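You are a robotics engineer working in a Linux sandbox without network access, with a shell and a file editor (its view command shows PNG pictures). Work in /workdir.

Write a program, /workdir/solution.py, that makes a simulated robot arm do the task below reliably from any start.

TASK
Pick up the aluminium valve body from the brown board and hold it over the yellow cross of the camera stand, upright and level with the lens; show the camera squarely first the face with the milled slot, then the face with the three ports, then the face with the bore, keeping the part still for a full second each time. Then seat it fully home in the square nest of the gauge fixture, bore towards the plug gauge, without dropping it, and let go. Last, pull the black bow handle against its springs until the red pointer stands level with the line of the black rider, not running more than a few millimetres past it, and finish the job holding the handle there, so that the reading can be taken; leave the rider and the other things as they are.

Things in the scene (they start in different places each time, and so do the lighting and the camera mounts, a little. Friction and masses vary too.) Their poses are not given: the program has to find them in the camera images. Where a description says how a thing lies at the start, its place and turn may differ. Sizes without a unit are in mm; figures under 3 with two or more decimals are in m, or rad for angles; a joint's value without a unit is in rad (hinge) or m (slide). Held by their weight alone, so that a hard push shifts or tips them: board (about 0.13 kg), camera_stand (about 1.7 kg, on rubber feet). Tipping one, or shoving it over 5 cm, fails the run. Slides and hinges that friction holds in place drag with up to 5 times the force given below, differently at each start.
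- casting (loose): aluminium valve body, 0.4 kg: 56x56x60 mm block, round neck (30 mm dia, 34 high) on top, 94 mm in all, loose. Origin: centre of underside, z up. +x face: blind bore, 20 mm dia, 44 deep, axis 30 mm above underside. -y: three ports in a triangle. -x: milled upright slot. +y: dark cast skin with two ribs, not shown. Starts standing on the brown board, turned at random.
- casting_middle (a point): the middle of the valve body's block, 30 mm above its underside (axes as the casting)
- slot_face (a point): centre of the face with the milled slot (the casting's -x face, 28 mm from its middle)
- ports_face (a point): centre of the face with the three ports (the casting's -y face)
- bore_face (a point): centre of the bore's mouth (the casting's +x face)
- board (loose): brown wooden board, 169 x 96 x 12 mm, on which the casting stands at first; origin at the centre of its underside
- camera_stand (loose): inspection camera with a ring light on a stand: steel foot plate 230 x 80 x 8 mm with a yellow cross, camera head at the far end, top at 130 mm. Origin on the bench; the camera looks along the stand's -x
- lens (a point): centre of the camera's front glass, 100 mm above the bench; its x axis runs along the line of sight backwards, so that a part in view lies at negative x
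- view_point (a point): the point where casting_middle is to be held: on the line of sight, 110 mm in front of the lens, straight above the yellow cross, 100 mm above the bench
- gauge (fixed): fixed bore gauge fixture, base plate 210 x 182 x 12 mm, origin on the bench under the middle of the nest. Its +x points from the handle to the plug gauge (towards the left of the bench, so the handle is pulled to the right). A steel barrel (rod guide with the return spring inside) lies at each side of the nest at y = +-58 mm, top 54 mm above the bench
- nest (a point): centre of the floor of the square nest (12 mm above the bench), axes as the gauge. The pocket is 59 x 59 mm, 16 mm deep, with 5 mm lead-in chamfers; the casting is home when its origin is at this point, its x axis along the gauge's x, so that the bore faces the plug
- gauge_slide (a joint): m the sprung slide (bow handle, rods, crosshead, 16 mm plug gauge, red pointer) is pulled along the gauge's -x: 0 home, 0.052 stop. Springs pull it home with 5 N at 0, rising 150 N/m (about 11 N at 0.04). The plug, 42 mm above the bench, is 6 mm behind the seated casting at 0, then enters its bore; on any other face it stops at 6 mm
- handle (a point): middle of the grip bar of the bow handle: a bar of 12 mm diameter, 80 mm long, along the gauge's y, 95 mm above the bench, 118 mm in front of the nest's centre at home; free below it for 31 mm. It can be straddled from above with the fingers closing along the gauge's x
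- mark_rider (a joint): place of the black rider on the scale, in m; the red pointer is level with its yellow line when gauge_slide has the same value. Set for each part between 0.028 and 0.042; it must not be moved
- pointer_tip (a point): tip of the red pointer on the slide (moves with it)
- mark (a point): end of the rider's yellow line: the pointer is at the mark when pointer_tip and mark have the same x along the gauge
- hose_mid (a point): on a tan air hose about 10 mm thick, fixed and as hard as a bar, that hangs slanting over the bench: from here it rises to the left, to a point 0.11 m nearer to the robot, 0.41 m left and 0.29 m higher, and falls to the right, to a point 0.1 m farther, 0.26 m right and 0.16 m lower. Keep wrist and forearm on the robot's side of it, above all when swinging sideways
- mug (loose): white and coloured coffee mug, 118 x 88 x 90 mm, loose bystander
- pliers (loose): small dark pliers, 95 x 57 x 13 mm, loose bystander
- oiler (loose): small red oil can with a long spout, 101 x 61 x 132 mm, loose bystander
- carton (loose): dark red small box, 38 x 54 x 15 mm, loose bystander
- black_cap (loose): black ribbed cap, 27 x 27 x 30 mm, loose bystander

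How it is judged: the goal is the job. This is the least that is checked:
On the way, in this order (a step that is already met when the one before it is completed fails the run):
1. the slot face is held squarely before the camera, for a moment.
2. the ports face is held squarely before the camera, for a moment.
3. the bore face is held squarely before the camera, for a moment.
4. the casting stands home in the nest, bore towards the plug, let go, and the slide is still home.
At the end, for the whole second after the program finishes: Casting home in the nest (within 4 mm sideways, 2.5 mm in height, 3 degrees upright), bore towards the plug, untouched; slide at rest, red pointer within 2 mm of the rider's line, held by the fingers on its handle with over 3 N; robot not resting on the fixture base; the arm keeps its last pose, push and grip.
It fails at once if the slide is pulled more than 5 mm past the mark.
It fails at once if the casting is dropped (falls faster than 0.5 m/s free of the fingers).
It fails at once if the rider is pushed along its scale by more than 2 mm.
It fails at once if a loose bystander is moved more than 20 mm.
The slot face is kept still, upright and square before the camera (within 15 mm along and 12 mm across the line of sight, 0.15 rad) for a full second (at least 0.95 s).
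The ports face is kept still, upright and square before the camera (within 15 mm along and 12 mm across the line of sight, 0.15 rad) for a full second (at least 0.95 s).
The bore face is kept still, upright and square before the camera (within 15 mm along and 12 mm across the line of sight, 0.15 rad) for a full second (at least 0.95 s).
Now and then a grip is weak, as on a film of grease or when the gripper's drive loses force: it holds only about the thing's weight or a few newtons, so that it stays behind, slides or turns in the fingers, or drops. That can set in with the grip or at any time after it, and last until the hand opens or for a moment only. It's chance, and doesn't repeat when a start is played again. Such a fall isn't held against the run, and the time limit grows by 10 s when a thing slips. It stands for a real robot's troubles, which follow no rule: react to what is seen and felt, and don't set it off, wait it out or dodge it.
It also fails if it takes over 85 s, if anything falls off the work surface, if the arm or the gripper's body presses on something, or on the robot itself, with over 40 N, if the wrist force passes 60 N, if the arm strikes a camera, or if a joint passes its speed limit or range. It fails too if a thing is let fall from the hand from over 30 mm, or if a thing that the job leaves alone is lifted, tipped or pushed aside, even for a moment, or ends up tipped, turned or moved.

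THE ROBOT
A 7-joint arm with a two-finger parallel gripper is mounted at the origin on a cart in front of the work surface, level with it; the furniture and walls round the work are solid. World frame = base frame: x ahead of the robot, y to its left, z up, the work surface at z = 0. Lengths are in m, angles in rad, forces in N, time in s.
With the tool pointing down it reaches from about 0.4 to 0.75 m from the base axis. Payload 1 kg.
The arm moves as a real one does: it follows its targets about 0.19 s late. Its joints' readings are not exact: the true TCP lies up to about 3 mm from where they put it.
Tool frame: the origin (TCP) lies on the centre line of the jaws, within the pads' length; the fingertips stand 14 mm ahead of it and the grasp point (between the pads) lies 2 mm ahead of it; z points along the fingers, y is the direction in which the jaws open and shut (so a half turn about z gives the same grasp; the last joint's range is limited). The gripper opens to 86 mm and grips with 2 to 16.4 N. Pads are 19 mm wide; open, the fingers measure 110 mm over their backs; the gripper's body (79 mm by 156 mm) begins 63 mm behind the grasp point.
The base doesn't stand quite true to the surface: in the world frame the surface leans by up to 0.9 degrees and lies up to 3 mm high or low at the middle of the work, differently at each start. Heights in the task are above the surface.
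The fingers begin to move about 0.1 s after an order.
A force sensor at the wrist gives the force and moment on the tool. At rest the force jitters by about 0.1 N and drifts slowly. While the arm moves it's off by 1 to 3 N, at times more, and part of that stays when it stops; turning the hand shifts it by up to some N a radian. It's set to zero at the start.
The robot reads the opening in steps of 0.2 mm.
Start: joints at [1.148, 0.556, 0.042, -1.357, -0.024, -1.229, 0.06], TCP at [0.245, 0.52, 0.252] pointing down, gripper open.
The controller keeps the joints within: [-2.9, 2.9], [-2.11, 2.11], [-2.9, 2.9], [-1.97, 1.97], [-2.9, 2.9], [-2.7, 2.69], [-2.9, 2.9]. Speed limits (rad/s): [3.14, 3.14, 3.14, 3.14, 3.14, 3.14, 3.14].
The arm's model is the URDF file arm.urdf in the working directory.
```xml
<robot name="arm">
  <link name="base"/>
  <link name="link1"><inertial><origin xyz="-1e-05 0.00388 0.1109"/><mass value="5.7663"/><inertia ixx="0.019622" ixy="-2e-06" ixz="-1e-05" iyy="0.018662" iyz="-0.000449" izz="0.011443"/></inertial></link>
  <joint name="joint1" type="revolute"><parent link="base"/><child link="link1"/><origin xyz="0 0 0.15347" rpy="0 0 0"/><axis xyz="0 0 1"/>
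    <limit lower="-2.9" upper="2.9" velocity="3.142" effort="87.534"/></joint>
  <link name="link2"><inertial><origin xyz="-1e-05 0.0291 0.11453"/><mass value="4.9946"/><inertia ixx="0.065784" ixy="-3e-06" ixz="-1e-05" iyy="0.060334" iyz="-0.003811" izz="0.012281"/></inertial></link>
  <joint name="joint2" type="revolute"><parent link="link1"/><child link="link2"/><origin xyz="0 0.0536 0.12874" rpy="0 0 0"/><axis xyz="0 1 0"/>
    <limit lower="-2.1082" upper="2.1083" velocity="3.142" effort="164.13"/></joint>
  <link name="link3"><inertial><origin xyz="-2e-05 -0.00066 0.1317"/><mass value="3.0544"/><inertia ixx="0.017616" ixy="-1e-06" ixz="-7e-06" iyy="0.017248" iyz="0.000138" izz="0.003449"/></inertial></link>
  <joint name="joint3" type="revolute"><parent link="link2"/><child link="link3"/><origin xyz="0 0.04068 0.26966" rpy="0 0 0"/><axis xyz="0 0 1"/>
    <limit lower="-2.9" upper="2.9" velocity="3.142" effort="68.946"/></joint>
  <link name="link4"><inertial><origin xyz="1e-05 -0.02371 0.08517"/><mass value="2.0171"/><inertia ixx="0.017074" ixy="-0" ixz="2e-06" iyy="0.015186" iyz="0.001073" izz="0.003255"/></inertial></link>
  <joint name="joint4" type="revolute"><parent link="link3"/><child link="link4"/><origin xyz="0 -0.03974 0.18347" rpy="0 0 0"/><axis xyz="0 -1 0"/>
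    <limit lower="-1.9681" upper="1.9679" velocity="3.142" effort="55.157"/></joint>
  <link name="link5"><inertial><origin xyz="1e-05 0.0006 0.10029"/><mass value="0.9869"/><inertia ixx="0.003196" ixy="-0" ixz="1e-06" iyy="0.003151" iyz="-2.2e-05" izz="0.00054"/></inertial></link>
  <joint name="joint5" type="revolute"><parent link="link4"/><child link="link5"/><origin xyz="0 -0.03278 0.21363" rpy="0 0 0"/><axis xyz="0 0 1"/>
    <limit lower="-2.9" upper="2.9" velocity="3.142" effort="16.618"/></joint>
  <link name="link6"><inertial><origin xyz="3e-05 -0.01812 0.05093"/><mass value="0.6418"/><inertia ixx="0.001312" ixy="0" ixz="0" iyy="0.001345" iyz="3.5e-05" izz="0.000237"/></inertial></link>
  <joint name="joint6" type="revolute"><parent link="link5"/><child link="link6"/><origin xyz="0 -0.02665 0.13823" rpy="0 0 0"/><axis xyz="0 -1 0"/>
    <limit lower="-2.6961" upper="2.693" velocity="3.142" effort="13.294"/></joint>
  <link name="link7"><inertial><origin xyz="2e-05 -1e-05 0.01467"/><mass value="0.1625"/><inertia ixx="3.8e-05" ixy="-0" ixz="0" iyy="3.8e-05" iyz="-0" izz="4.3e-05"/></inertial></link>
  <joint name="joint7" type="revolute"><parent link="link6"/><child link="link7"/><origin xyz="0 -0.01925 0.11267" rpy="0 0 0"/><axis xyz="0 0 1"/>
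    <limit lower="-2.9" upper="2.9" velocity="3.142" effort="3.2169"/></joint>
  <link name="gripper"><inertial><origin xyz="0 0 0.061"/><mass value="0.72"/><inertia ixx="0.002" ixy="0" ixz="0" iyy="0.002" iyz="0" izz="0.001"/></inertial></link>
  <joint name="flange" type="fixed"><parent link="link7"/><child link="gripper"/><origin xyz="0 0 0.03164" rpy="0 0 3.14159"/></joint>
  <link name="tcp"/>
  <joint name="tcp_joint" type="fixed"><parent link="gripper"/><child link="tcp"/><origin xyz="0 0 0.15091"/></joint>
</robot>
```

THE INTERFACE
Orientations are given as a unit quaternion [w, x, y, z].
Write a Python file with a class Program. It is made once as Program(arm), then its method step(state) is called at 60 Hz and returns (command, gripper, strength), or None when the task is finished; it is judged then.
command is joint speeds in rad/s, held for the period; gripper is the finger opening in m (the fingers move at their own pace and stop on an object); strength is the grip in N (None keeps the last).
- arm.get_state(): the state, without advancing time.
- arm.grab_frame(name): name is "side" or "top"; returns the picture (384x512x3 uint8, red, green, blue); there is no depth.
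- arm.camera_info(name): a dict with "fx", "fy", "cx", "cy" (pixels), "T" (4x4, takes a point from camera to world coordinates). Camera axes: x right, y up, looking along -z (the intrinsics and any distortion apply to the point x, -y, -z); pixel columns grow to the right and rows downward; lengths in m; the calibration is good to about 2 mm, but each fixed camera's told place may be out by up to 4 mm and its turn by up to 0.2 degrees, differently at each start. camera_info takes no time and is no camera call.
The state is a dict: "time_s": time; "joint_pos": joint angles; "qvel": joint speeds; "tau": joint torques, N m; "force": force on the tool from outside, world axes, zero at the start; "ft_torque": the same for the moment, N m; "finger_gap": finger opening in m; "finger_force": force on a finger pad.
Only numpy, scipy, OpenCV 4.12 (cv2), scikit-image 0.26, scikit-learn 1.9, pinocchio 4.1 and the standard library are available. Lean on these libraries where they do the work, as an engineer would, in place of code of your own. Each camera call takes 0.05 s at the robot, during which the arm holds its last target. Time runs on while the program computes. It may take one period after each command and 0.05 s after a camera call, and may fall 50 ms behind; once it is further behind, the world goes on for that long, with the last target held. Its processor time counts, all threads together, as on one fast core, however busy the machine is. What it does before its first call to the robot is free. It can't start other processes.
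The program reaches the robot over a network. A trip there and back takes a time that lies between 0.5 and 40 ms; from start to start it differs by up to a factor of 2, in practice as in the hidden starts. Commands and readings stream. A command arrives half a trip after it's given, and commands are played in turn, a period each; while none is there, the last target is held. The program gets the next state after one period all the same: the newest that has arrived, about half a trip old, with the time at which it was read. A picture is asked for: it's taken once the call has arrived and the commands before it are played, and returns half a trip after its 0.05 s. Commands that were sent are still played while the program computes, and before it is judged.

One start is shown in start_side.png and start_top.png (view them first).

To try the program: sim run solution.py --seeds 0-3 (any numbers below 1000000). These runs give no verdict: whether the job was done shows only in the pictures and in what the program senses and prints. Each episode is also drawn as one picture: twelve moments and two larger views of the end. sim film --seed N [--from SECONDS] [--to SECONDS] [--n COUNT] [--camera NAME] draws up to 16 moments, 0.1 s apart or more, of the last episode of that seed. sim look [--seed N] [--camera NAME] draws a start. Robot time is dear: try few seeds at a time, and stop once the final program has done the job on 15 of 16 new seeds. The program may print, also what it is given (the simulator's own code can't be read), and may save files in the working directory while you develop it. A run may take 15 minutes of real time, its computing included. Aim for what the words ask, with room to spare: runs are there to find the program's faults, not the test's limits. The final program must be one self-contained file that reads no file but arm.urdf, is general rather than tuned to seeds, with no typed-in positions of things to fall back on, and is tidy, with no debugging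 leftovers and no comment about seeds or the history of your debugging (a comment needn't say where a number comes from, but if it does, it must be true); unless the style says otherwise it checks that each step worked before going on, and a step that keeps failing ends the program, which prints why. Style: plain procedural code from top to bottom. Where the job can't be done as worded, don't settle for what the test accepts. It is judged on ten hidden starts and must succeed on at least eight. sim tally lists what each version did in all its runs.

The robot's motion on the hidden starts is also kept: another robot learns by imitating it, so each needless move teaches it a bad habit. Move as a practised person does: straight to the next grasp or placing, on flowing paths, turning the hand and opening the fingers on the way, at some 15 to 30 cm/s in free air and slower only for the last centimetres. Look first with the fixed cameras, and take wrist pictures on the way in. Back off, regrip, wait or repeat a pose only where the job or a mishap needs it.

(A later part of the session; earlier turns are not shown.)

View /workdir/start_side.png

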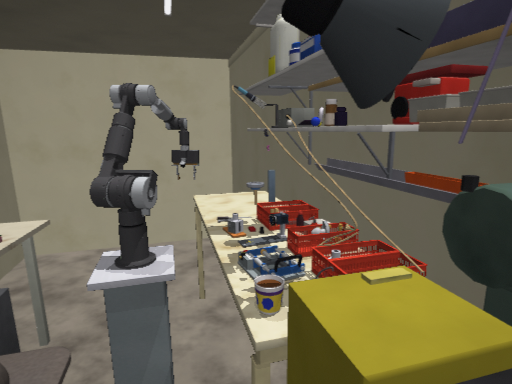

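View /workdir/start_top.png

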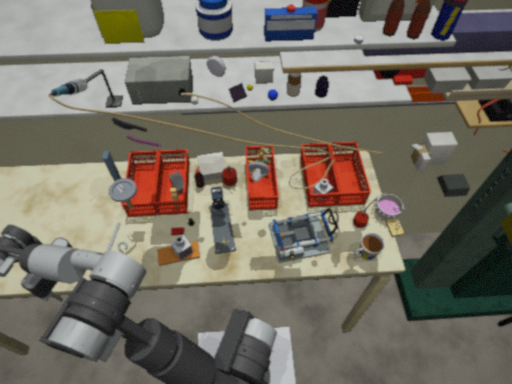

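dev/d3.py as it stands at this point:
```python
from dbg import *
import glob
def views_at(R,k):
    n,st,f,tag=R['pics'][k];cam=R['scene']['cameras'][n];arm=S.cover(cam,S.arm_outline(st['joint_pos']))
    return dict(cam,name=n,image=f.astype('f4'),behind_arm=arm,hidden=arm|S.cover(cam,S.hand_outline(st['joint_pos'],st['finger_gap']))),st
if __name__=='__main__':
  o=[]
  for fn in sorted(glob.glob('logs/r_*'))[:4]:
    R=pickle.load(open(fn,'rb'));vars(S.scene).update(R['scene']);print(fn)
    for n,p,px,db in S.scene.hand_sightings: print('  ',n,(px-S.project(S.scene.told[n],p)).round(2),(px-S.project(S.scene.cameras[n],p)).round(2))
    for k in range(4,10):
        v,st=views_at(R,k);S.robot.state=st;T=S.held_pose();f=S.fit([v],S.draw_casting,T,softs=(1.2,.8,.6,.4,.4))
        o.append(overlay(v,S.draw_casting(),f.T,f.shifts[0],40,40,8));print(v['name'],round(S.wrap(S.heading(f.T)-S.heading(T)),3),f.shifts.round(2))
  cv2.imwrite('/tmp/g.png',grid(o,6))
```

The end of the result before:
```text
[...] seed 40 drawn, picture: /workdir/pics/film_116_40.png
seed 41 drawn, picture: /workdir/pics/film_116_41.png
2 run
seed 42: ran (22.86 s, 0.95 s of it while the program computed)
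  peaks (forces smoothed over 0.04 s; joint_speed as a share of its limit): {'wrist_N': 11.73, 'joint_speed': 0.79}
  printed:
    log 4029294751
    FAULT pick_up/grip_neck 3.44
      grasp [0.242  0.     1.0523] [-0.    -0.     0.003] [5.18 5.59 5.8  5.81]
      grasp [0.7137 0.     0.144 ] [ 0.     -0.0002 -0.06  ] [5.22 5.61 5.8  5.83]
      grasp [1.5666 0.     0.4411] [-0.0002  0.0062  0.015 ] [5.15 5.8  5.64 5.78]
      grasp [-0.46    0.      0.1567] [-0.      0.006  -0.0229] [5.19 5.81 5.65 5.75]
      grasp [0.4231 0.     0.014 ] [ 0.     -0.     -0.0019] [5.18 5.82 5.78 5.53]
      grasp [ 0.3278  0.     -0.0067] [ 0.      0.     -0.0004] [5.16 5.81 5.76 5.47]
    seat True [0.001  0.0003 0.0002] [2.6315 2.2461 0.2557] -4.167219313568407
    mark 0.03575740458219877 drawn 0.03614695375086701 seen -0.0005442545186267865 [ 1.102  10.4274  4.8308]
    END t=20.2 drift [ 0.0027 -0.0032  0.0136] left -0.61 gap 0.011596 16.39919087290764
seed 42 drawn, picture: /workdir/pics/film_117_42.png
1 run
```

```bash
cd /workdir && export OMP_NUM_THREADS=1 OPENBLAS_NUM_THREADS=1 && python dev/d8.py 3912355515 && cp /tmp/g.png /tmp/g1.png && cat > dev/d12.py <<'E'
from d3 import *
o=[]
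for id in sys.argv[1:]:
    R=pickle.load(open(f'logs/r_{id}.pkl','rb'));vars(S.scene).update(R['scene']);P=R['pics'];G=S.scene.poses['gauge'];m=1e3*S.scene.mark
    ke=[k for k,p in enumerate(P) if p[3]=='end' and p[0]=='top'][0];kf=[k for k,p in enumerate(P) if 'pull' in p[3]][0]
    for k,s in ((0,0),(kf,m),(ke,m)):
        v=views_at(R,k)[0];v['image']=(v['image']+views_at(R,k+1)[0]['image'])/2
        f=S.fit([S.by_colour(v)],S.draw_gauge,G,(),(s,m),(1.0,.6,.4,.4));print(id,k,f.settings.round(2),f.shifts.round(2))
        c=S.place(G,(60,60,55));o.append(np.vstack([crop(v['image'],S.project(v,c),36,30,9),overlay(v,S.draw_gauge(*f.settings),G,f.shifts[0],36,30,9,c)]))
cv2.imwrite('/tmp/g.png',grid(o,6))
E
python dev/d12.py 3962252736 3277778409 3717141796 3331918156
```

View /tmp/g1.png

View /tmp/g.png

```text
   top [-0.8  -0.93] [-0.43 -0.27] [0.5 0.5]
   side [0.07 0.63] [0.13 0.07] [0.5 0.5]
   side [-0.1   0.31] [-0.04 -0.21] [0.25 0.25]
   top [ 0.2  -0.62] [ 0.3  -0.11] [0.25 0.26]
   side [0.   0.78] [0.07 0.26] [0.25 0.25]
   top [-0.21 -0.59] [-0.12 -0.08] [0.25 0.25]
   side [-0.28  0.62] [-0.21  0.1 ] [0.25 0.25]
   top [ 0.05 -0.43] [0.15 0.08] [0.25 0.25]
   side [-0.43  0.69] [-0.36  0.17] [0.25 0.25]
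   top [-0.27 -0.79] [-0.18 -0.29] [0.25 0.26]
gauge [array([-0.01,  0.04]), array([0.03, 0.  ])] [ 482.01 -181.3    -1.66] 4.5235529728371
stand [array([0.  , 0.01]), array([ 0.01, -0.01])] [457.99  79.34  -0.15] 5.455501779874089
casting [array([0.01, 0.12]), array([ 0.14, -0.12])] [500.03 229.75  42.72] 5.343457727948341
gripped at [498.87 227.66  95.76] 0.3871643240459045
3962252736 0 [ 0.62 30.85] [[-0.07  0.09]]
3962252736 17 [30.92 29.01] [[0.04 0.06]]
3962252736 21 [29.15 28.67] [[0.11 0.05]]
3277778409 0 [ 0.59 35.58] [[-0.1   0.06]]
3277778409 13 [36.09 34.63] [[-0.08 -0.04]]
3277778409 17 [35.02 34.5 ] [[-0.06 -0.04]]
3717141796 0 [ 1.1  40.78] [[-0.21  0.04]]
3717141796 19 [41.05 42.48] [[-0.21 -0.06]]
3717141796 21 [41.03 42.12] [[-0.19 -0.06]]
3331918156 0 [ 0.69 37.34] [[-0.03  0.06]]
3331918156 21 [38.06 36.73] [[-0.05 -0.06]]
3331918156 25 [37.13 37.21] [[-0.09 -0.06]]
```

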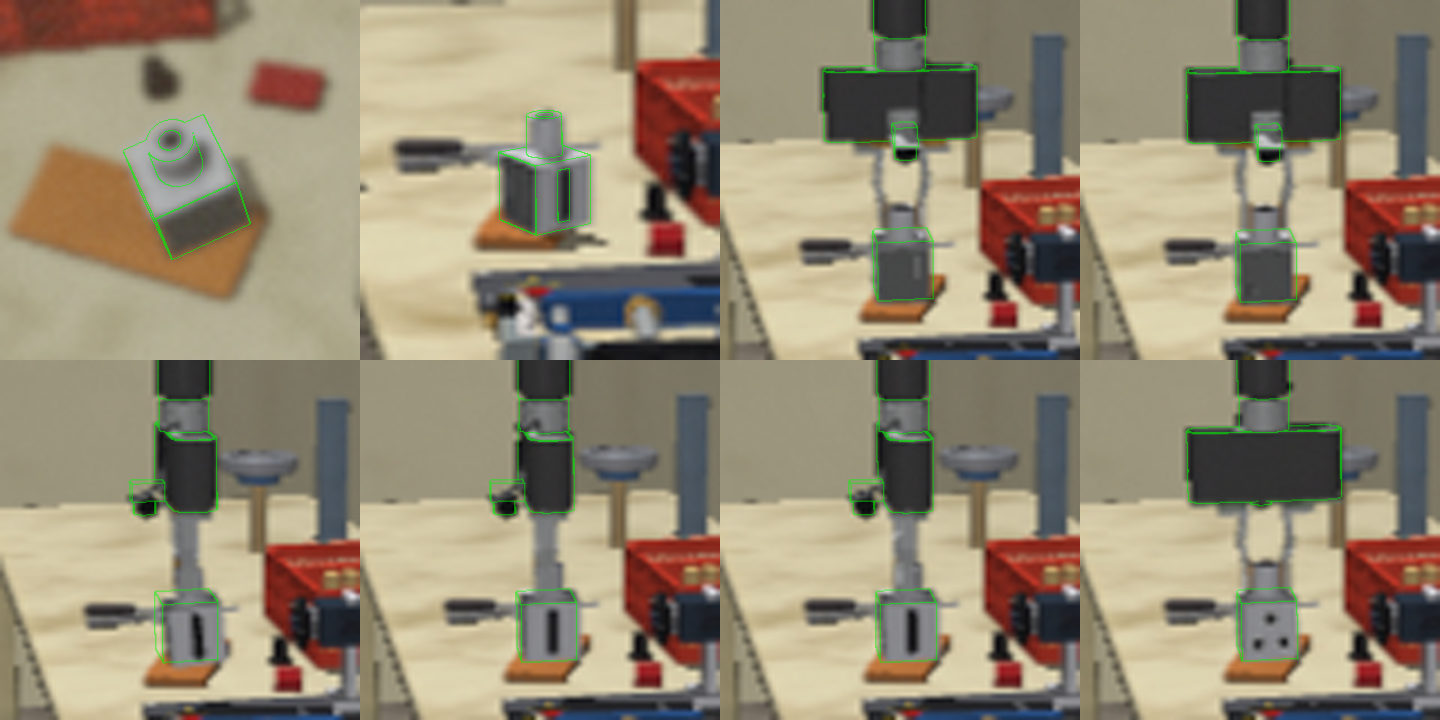

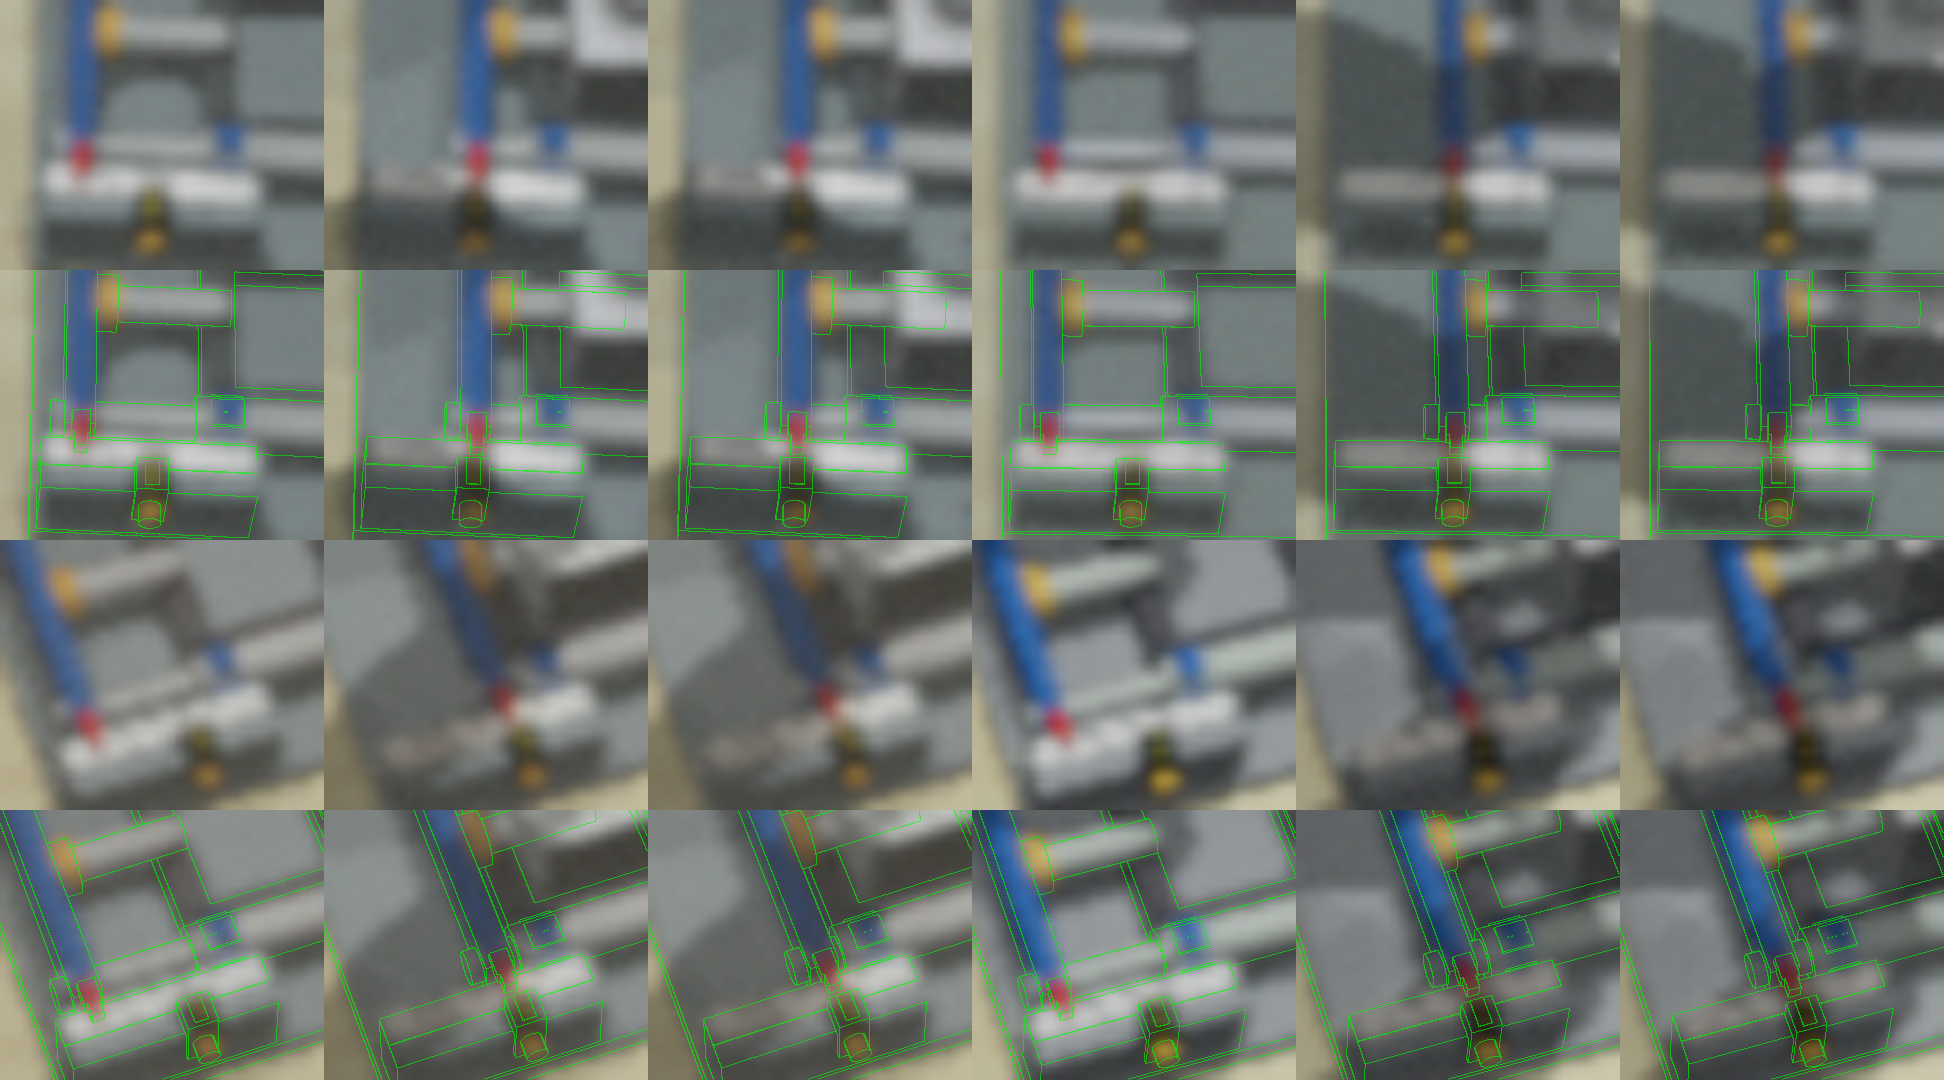

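```bash
cd /workdir && export OMP_NUM_THREADS=1 OPENBLAS_NUM_THREADS=1 && cat dev/offline.py && cat > dev/d13.py <<'E'
from d3 import *
np.set_printoptions(precision=2,suppress=True,linewidth=200)
def draw(slide,pointer,body,knob):
    A,B,C,D=S.draw_gauge(slide,body),S.draw_gauge(pointer,body),S.draw_gauge(slide,knob),None
    return [b if a[0]=='red' else c if k==6 else a for k,(a,b,c) in enumerate(zip(A,B,C))]
class Arm:
    def __init__(s,d): s.d=d;s.k=0
    def camera_info(s,n): return s.d[n+'_info']
    def grab_frame(s,n): s.k+=1;return s.d[n][s.k%len(s.d[n])]
rows=[]
for i in range(64):
    d=load(i);S.robot.arm=Arm(d);S.robot.state=dict(joint_pos=d['state']['joint_pos'] if 'state' in d else S.START_JOINTS,finger_gap=.086);S.first_look()
    m=1e3*S.scene.mark;v=S.scene.first_views['top'];G=S.scene.poses['gauge']
    f=S.fit([S.by_colour(v)],draw,G,(),(0,0,m,m),(1,.6,.4,.4));g=S.fit([v],draw,G,(),(0,0,m,m),(1,.6,.4,.4))
    rows.append(np.r_[m,S.scene.sightings['gauge'].settings[0]-m,f.settings-[0,0,m,m],g.settings-[0,0,m,m]])
rows=np.array(rows);print('sorted',np.sort(rows[:,0])[:6],np.sort(rows[:,0])[-6:],rows[:,0].mean())
print('two-view mark | colour: slide pointer body knob | plain: same');print(rows[:,1:].mean(0));print(rows[:,1:].std(0));print(np.abs(rows[:,1:]-rows[:,1:].mean(0)).max(0))
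E
python dev/d13.py
```

```text
import sys,time;sys.path.insert(0,'/workdir')
import solution as S
from common import *
from multiprocessing import Pool
class Arm:
    def __init__(s,d): s.d=d;s.n=0
    def camera_info(s,n): return s.d[n+'_info']
    def grab_frame(s,n): s.n+=1;return s.d[n][s.n%len(s.d[n])]
def one(i):
    d=load(i);S.robot.arm=Arm(d);S.robot.state=d['st'];t=time.process_time();S.first_look();t=time.process_time()-t
    P=S.scene.poses;G=S.scene.sightings
    return i,t,np.array([np.r_[P[k][:3,3],S.heading(P[k])] for k in P]),S.scene.mark,G['gauge'].settings,[G[k].misfit for k in G],G['casting'].doubts
if __name__=='__main__':
    R=Pool(4).map(one,range(64))
    np.set_printoptions(linewidth=220,suppress=True)
    for i,t,P,m,s,mf,db in R: print(i,'%.2f'%t,P.ravel().round(3),'%.1f'%(m*1e3),s.round(1),np.round(mf,1),db.ravel().round(2))
    print(np.sort([r[3]*1e3 for r in R]).round(1));A=np.array([r[2] for r in R]);print(A.min(0).round(3),A.max(0).round(3))
    pickle.dump(R,open('/workdir/data/layouts.pkl','wb'))
sorted [27.49 28.49 28.54 28.63 28.82 28.86] [40.25 40.69 40.88 40.95 41.18 41.79] 34.4018684467279
two-view mark | colour: slide pointer body knob | plain: same
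[0.05 0.49 0.35 0.36 0.81 0.34 0.35 0.23 0.16]
[0.43 0.46 0.47 0.51 1.07 0.61 0.62 0.69 1.51]
[1.5  1.53 1.22 1.15 2.76 1.74 1.82 2.48 5.04]
```

```bash
cd /workdir && export OMP_NUM_THREADS=1 OPENBLAS_NUM_THREADS=1 && cat > dev/d14.py <<'E'
from d3 import *
np.set_printoptions(precision=2,suppress=True,linewidth=200)
rows=[]
for fn in sorted(glob.glob('logs/r_*')):
    R=pickle.load(open(fn,'rb'));vars(S.scene).update(R['scene']);P=R['pics'];L=R['log'];m=1e3*S.scene.mark
    kf=[k for k,p in enumerate(P) if 'pull' in p[3]];h=[l for l in L if 'pull' in l['tag'] and 'close_on/wait' in l['tag']]
    if not kf or not h: continue
    S.survey();R['scene']['cameras']=S.scene.cameras;G=S.scene.poses['gauge'];r=[]
    for k,s in ((0,0),(kf[0],m)):
        v,st=views_at(R,k);v['image']=(v['image']+views_at(R,k+1)[0]['image'])/2
        r+=list(S.fit([S.by_colour(v)],S.draw_gauge,G,(),(s,m),(1.0,.6,.4,.4)).settings)
    drawn=-1e3*(S.tool_pose(st['joint_pos'])-S.tool_pose(h[-1]['joint_pos']))[:3,3]@G[:3,0]
    e=np.array([r[1]-r[0]-(drawn-.3),r[1]-r[2],r[3]-r[2]]);rows.append(e);print(fn[-14:-4],e,'median %.2f'%np.median(e))
E=np.array(rows);print(E.mean(0));print('e1-e2',np.std(E[:,0]-E[:,1]),'e1-e3',np.std(E[:,0]-E[:,2]),'e2-e3',np.std(E[:,1]-E[:,2]))
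E
python dev/d14.py
```

```text
1415404655 [0.94 0.74 1.69] median 0.94
1415404910 [ 0.76 -1.21  0.01] median 0.01
1415406140 [0.56 0.43 0.82] median 0.56
1415437904 [0.94 0.83 1.21] median 0.94
1647024384 [-0.14  0.02  0.73] median 0.02
1688495564 [ 0.01 -0.06  0.56] median 0.01
1932300955 [-0.26  0.11  0.61] median 0.11
1932301871 [ 0.03  0.41 -0.17] median 0.03
1932317024 [-0.29 -0.97 -0.76] median -0.76
1932421535 [-0.08 -0.74 -0.2 ] median -0.20
1982449629 [-0.47 -1.08 -0.2 ] median -0.47
1982696688 [-0.32 -0.86  0.16] median -0.32
1989213707 [-0.2   0.03 -0.1 ] median -0.10
2003265598 [-0.08 -0.22 -0.19] median -0.19
2092919691 [-0.23 -0.93  0.06] median -0.23
2146109017 [-0.47 -0.3  -0.46] median -0.46
2151898096 [-0.26 -0.55  0.64] median -0.26
2155499296 [-0.98 -1.67 -1.15] median -1.15
2423351448 [-0.19 -0.49 -0.85] median -0.49
2423359102 [-0.45 -0.53  0.07] median -0.45
2423444329 [-0.51 -0.57 -0.41] median -0.51
3090366885 [-0.05 -0.5   0.51] median -0.05
3132097902 [-0.11 -0.03  0.25] median -0.03
3195196419 [-0.71 -2.56 -2.38] median -2.38
3195211290 [-0.09  0.1   0.46] median 0.10
3277437435 [-0.52 -0.33 -0.77] median -0.52
3277778409 [-0.44 -0.61 -1.64] median -0.61
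3331875081 [-0.5  -1.21  0.78] median -0.50
3331884440 [-0.34 -1.26 -0.75] median -0.75
3331918156 [-0.08 -0.84 -1.43] median -0.84
3506307788 [-0.33 -0.21 -0.84] median -0.33
3506497551 [-0.12 -0.61  0.45] median -0.12
3638183079 [-0.15 -0.03 -0.4 ] median -0.15
3638264203 [-0.15 -0.59 -0.43] median -0.43
3638344966 [-0.03  1.09  0.35] median 0.35
3716925335 [-0.21 -0.15  0.34] median -0.15
3717141796 [-0.37 -0.27  1.43] median -0.27
3776184133 [-0.09 -0.11 -0.6 ] median -0.11
3912355515 [-0.08 -0.27 -0.21] median -0.21
3912355654 [-0.21 -0.06  0.1 ] median -0.06
3962252736 [-0.53 -0.07 -1.91] median -0.53
3962270091 [-0.21  1.08  0.63] median 0.63
4029294751 [-0.13 -0.77 -0.34] median -0.34
[-0.17 -0.37 -0.1 ]
e1-e2 0.5926840405574794 e1-e3 0.7034970484299252 e2-e3 0.7305699586445289
```

```bash
cd /workdir && export OMP_NUM_THREADS=1 OPENBLAS_NUM_THREADS=1 && cat > dev/d15.py <<'E'
from d3 import *
np.set_printoptions(precision=1,suppress=True,linewidth=200)
for id in sys.argv[1:]:
    R=pickle.load(open(f'logs/r_{id}.pkl','rb'));L=R['log'];print(id)
    ks=[k for k in range(1,len(L)) if 'close_on' in L[k-1]['tag'] and 'carry' in L[k]['tag']]
    for k in ks[-1:]:
        T0=S.tool_pose(L[k-12]['joint_pos']);
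        for l in L[k-12:k+36:3]: print('  %.2f'%l['time_s'],1e3*(S.tool_pose(l['joint_pos'])-T0)[:3,3]@T0[:3,:3],l['force']@T0[:3,:3],10*l['ft_torque']@T0[:3,:3],'%.1f %.1f'%(1e3*l['finger_gap'],l['finger_force']))
E
python dev/d15.py 3912355515 3717136127 3912355654 4029294751
```

```text
3912355515
  11.47 [0. 0. 0.] [-0.3  0.1 -0.1] [-0.1 -0.  -0. ] 40.1 0.0
  11.53 [-0.1 -0.   0. ] [-0.5  0.  -0.1] [-0.2 -0.1 -0.1] 36.6 0.0
  11.57 [-0.  -0.   0.1] [-0.6 -0.3 -0.1] [-0.5 -0.2  0.1] 33.0 0.3
  11.62 [0.1 0.5 0.1] [-0.5  0.6 -1.2] [-0.1  0.1 -0.2] 29.7 12.7
  11.68 [0.1 0.4 0.1] [-0.7  0.3 -0.5] [-0.  -0.2 -0.1] 29.7 16.4
  11.72 [0.1 0.4 0.1] [-0.6  0.6 -0.3] [-1.1 -0.3  0.1] 29.7 16.4
  11.78 [0.2 0.4 0.1] [-0.7  0.5 -0. ] [-0.2 -0.4 -0.1] 29.7 16.4
  11.82 [0.2 0.4 0. ] [-0.7  0.4 -0.3] [-0.3 -0.2  0. ] 29.7 16.4
  11.88 [0.1 0.3 0.1] [-0.7  0.2  0.7] [-0.7 -0.5 -0. ] 29.7 16.4
  11.93 [ 0.   0.3 -0.1] [ 0.3 -0.4  4.4] [0.5 0.8 0.1] 29.7 16.4
  11.97 [-1.4  0.7 -1.8] [0.3 0.1 6.4] [ 0.3 -0.2  0. ] 29.7 16.4
  12.03 [-2.4  1.5 -6.5] [-1.3 -0.2  5.2] [ 0.2 -1.7 -0.1] 29.7 16.4
  12.07 [ -1.1   2.3 -13.1] [-0.9 -0.   4.8] [-0.2 -0.2  0. ] 29.7 16.4
  12.12 [  0.6   2.4 -20.5] [-0.1  0.   4. ] [-0.3  0.7  0. ] 29.7 16.4
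  12.18 [  1.    1.8 -28.1] [ 0.  -0.6  4. ] [-0.2  0.4 -0. ] 29.7 16.4
  12.22 [  0.5   0.9 -35.3] [-0.5 -0.1  3.7] [ 0.4  0.1 -0.1] 29.7 16.4
3717136127
  12.91 [0. 0. 0.] [-0.1  0.1 -0.2] [0.  0.  0.1] 39.0 0.0
  12.96 [-0.  0.  0.] [ 0.   0.1 -0.2] [-0.1  0.2 -0.1] 35.5 0.0
  13.01 [-0.1  0.   0. ] [-0.1  0.2 -0.2] [-0.1  0.1  0. ] 31.9 0.0
  13.06 [-0.1  0.5 -0. ] [ 0.1  0.5 -0.5] [-0.6  0.1  0.1] 29.7 16.4
  13.11 [-0.1  0.4 -0. ] [-0.   0.6  0.3] [-0.8  0.1 -0.1] 29.7 16.4
  13.16 [-0.1  0.5  0. ] [-0.1  0.6 -0.1] [-0.7 -0.1  0.1] 29.7 16.4
  13.21 [-0.   0.5 -0. ] [0.2 0.4 0.1] [-0.8  0.2  0. ] 29.7 16.4
  13.26 [-0.1  0.5 -0. ] [ 0.   0.7 -0.2] [-0.7  0.1 -0. ] 29.7 16.4
  13.31 [-0.1  0.4 -0. ] [-0.1  1.1  0.5] [-1.5  0.1 -0. ] 29.7 16.4
  13.36 [-0.6 -0.7 -0.1] [0.6 0.7 2.9] [-2.2  0.6  0.1] 29.7 16.4
  13.41 [-1.6 -3.7 -1.3] [ 0.5 -0.6  5.2] [ 0.7 -0.2  0. ] 29.7 16.4
  13.46 [-2.7 -5.3 -5.4] [-0.2 -1.4  4.9] [ 1.7 -0.6 -0.2] 29.7 16.4
  13.51 [ -3.1  -4.3 -11.6] [-0.8  0.5  4.5] [-0.  -1.1 -0. ] 29.7 16.4
  13.56 [ -2.1  -2.8 -18.9] [-0.4  0.7  4.9] [ 0.  -0.5 -0.1] 29.7 16.4
  13.61 [ -0.3  -1.4 -26.6] [1.  0.2 3.6] [-0.2 -0.1  0. ] 29.7 16.4
  13.66 [  1.2  -0.1 -34.2] [0.9 0.3 3. ] [-0.1  0.2  0. ] 29.7 16.4
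3912355654
  11.57 [0. 0. 0.] [-0.6 -0.   0.1] [-0.2 -0.  -0. ] 40.1 0.0
  11.62 [-0. -0. -0.] [-0.5 -0.2 -0.1] [-0.2  0.1 -0.1] 36.6 0.0
  11.68 [-0. -0.  0.] [-0.6 -0.  -0. ] [-0.2 -0.   0. ] 33.0 0.0
  11.72 [ 0.   0.3 -0. ] [-0.2  0.5  0.4] [-0.1  0.4  0.1] 29.7 11.7
  11.78 [ 0.1  0.3 -0. ] [-0.5 -0.1 -0.5] [-0.   0.3 -0.1] 29.7 16.4
  11.82 [ 0.   0.2 -0. ] [-0.5  0.4 -0.1] [-1.1  0.1  0.1] 29.7 16.4
  11.88 [ 0.   0.2 -0. ] [-0.5 -0.2 -0.4] [-0.4  0.2 -0.1] 29.7 16.4
  11.93 [ 0.   0.2 -0. ] [-0.1  0.2  0.1] [-0.6  0.4 -0.1] 29.7 16.4
  11.97 [-0.2  0.  -0.1] [0.2 0.2 2.8] [-0.6  1.1  0.1] 29.7 16.4
  12.03 [-1.8 -0.2 -0.8] [-0.5 -0.9  5.1] [ 0.6 -0.3 -0. ] 29.7 16.4
  12.07 [-3.   0.4 -3.6] [-1.4 -0.9  5.2] [ 0.2 -1.4 -0.2] 29.7 16.4
  12.12 [-2.3  1.4 -8.2] [-1.5 -0.2  5.2] [-0.1 -0.5 -0.1] 29.7 16.4
  12.18 [ -0.7   2.2 -14.1] [-0.6  0.3  4.5] [-1.   0.5  0.1] 29.7 16.4
  12.22 [  0.    1.9 -20.6] [-0.6 -0.1  4. ] [-0.5  0.1  0. ] 29.7 16.4
  12.28 [  0.1   0.8 -27.2] [-0.8 -0.7  4.5] [ 0.2 -0.1 -0.1] 29.7 16.4
  12.32 [ -0.    0.3 -33.7] [-1.   0.   3.9] [ 0.4 -0.1 -0.1] 29.7 16.4
4029294751
  4.03 [0. 0. 0.] [ 0.   0.3 -0.2] [-0.1  0.   0. ] 40.1 0.0
  4.08 [ 0.   0.1 -0. ] [ 0.2  0.3 -0.1] [-0.2  0.1  0.1] 36.6 0.0
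  4.13 [ 0.1 -0.6  0. ] [-0.2 -0.9 -0. ] [1.5 0.1 0.3] 33.2 0.3
  4.18 [-0.  -0.6  0. ] [-0.3  0.4 -0.1] [1.6 0.1 0.1] 29.7 13.0
  4.23 [-0.  -0.5  0.1] [ 0.  -0.5  0.2] [ 2.4 -0.1 -0. ] 29.7 16.4
  4.28 [ 0.  -0.2  0. ] [ 0.3 -0.3 -0.1] [1.6 0.1 0. ] 29.7 16.4
  4.33 [ 0.  -0.3  0. ] [ 0.2 -0.1  0.1] [0.8 0.3 0.1] 29.7 16.4
  4.38 [ 0.  -0.2  0. ] [ 0.3 -0.1  0.2] [1.4 0.  0. ] 29.7 16.4
  4.43 [ 0.  -0.2  0.1] [ 0.3 -0.8  0.5] [ 2.8  0.2 -0.1] 29.7 16.4
  4.48 [-0.5  0.5 -0.1] [ 1.3 -0.6  2.5] [1.6 1.5 0.2] 29.7 16.4
  4.53 [-2.9  2.  -1.1] [ 0.1 -0.1  4.9] [0.4 0.2 0. ] 29.7 16.4
  4.58 [-5.   3.6 -4.8] [-1.1  0.9  4.8] [-0.4 -2.   0.1] 29.7 16.4
  4.63 [ -4.3   4.1 -10.9] [-0.1  1.2  4. ] [-0.9 -0.6  0. ] 29.7 16.4
  4.68 [ -2.2   3.3 -18.3] [0.5 0.8 3.8] [0.2 0.1 0.1] 29.7 16.4
  4.73 [ -0.2   2.3 -26.2] [ 0.9 -0.5  3.7] [0.2 0.5 0.1] 29.7 16.4
  4.78 [  1.    1.7 -33.7] [ 0.6 -1.   3.6] [0.8 0.3 0.2] 29.7 16.4
```

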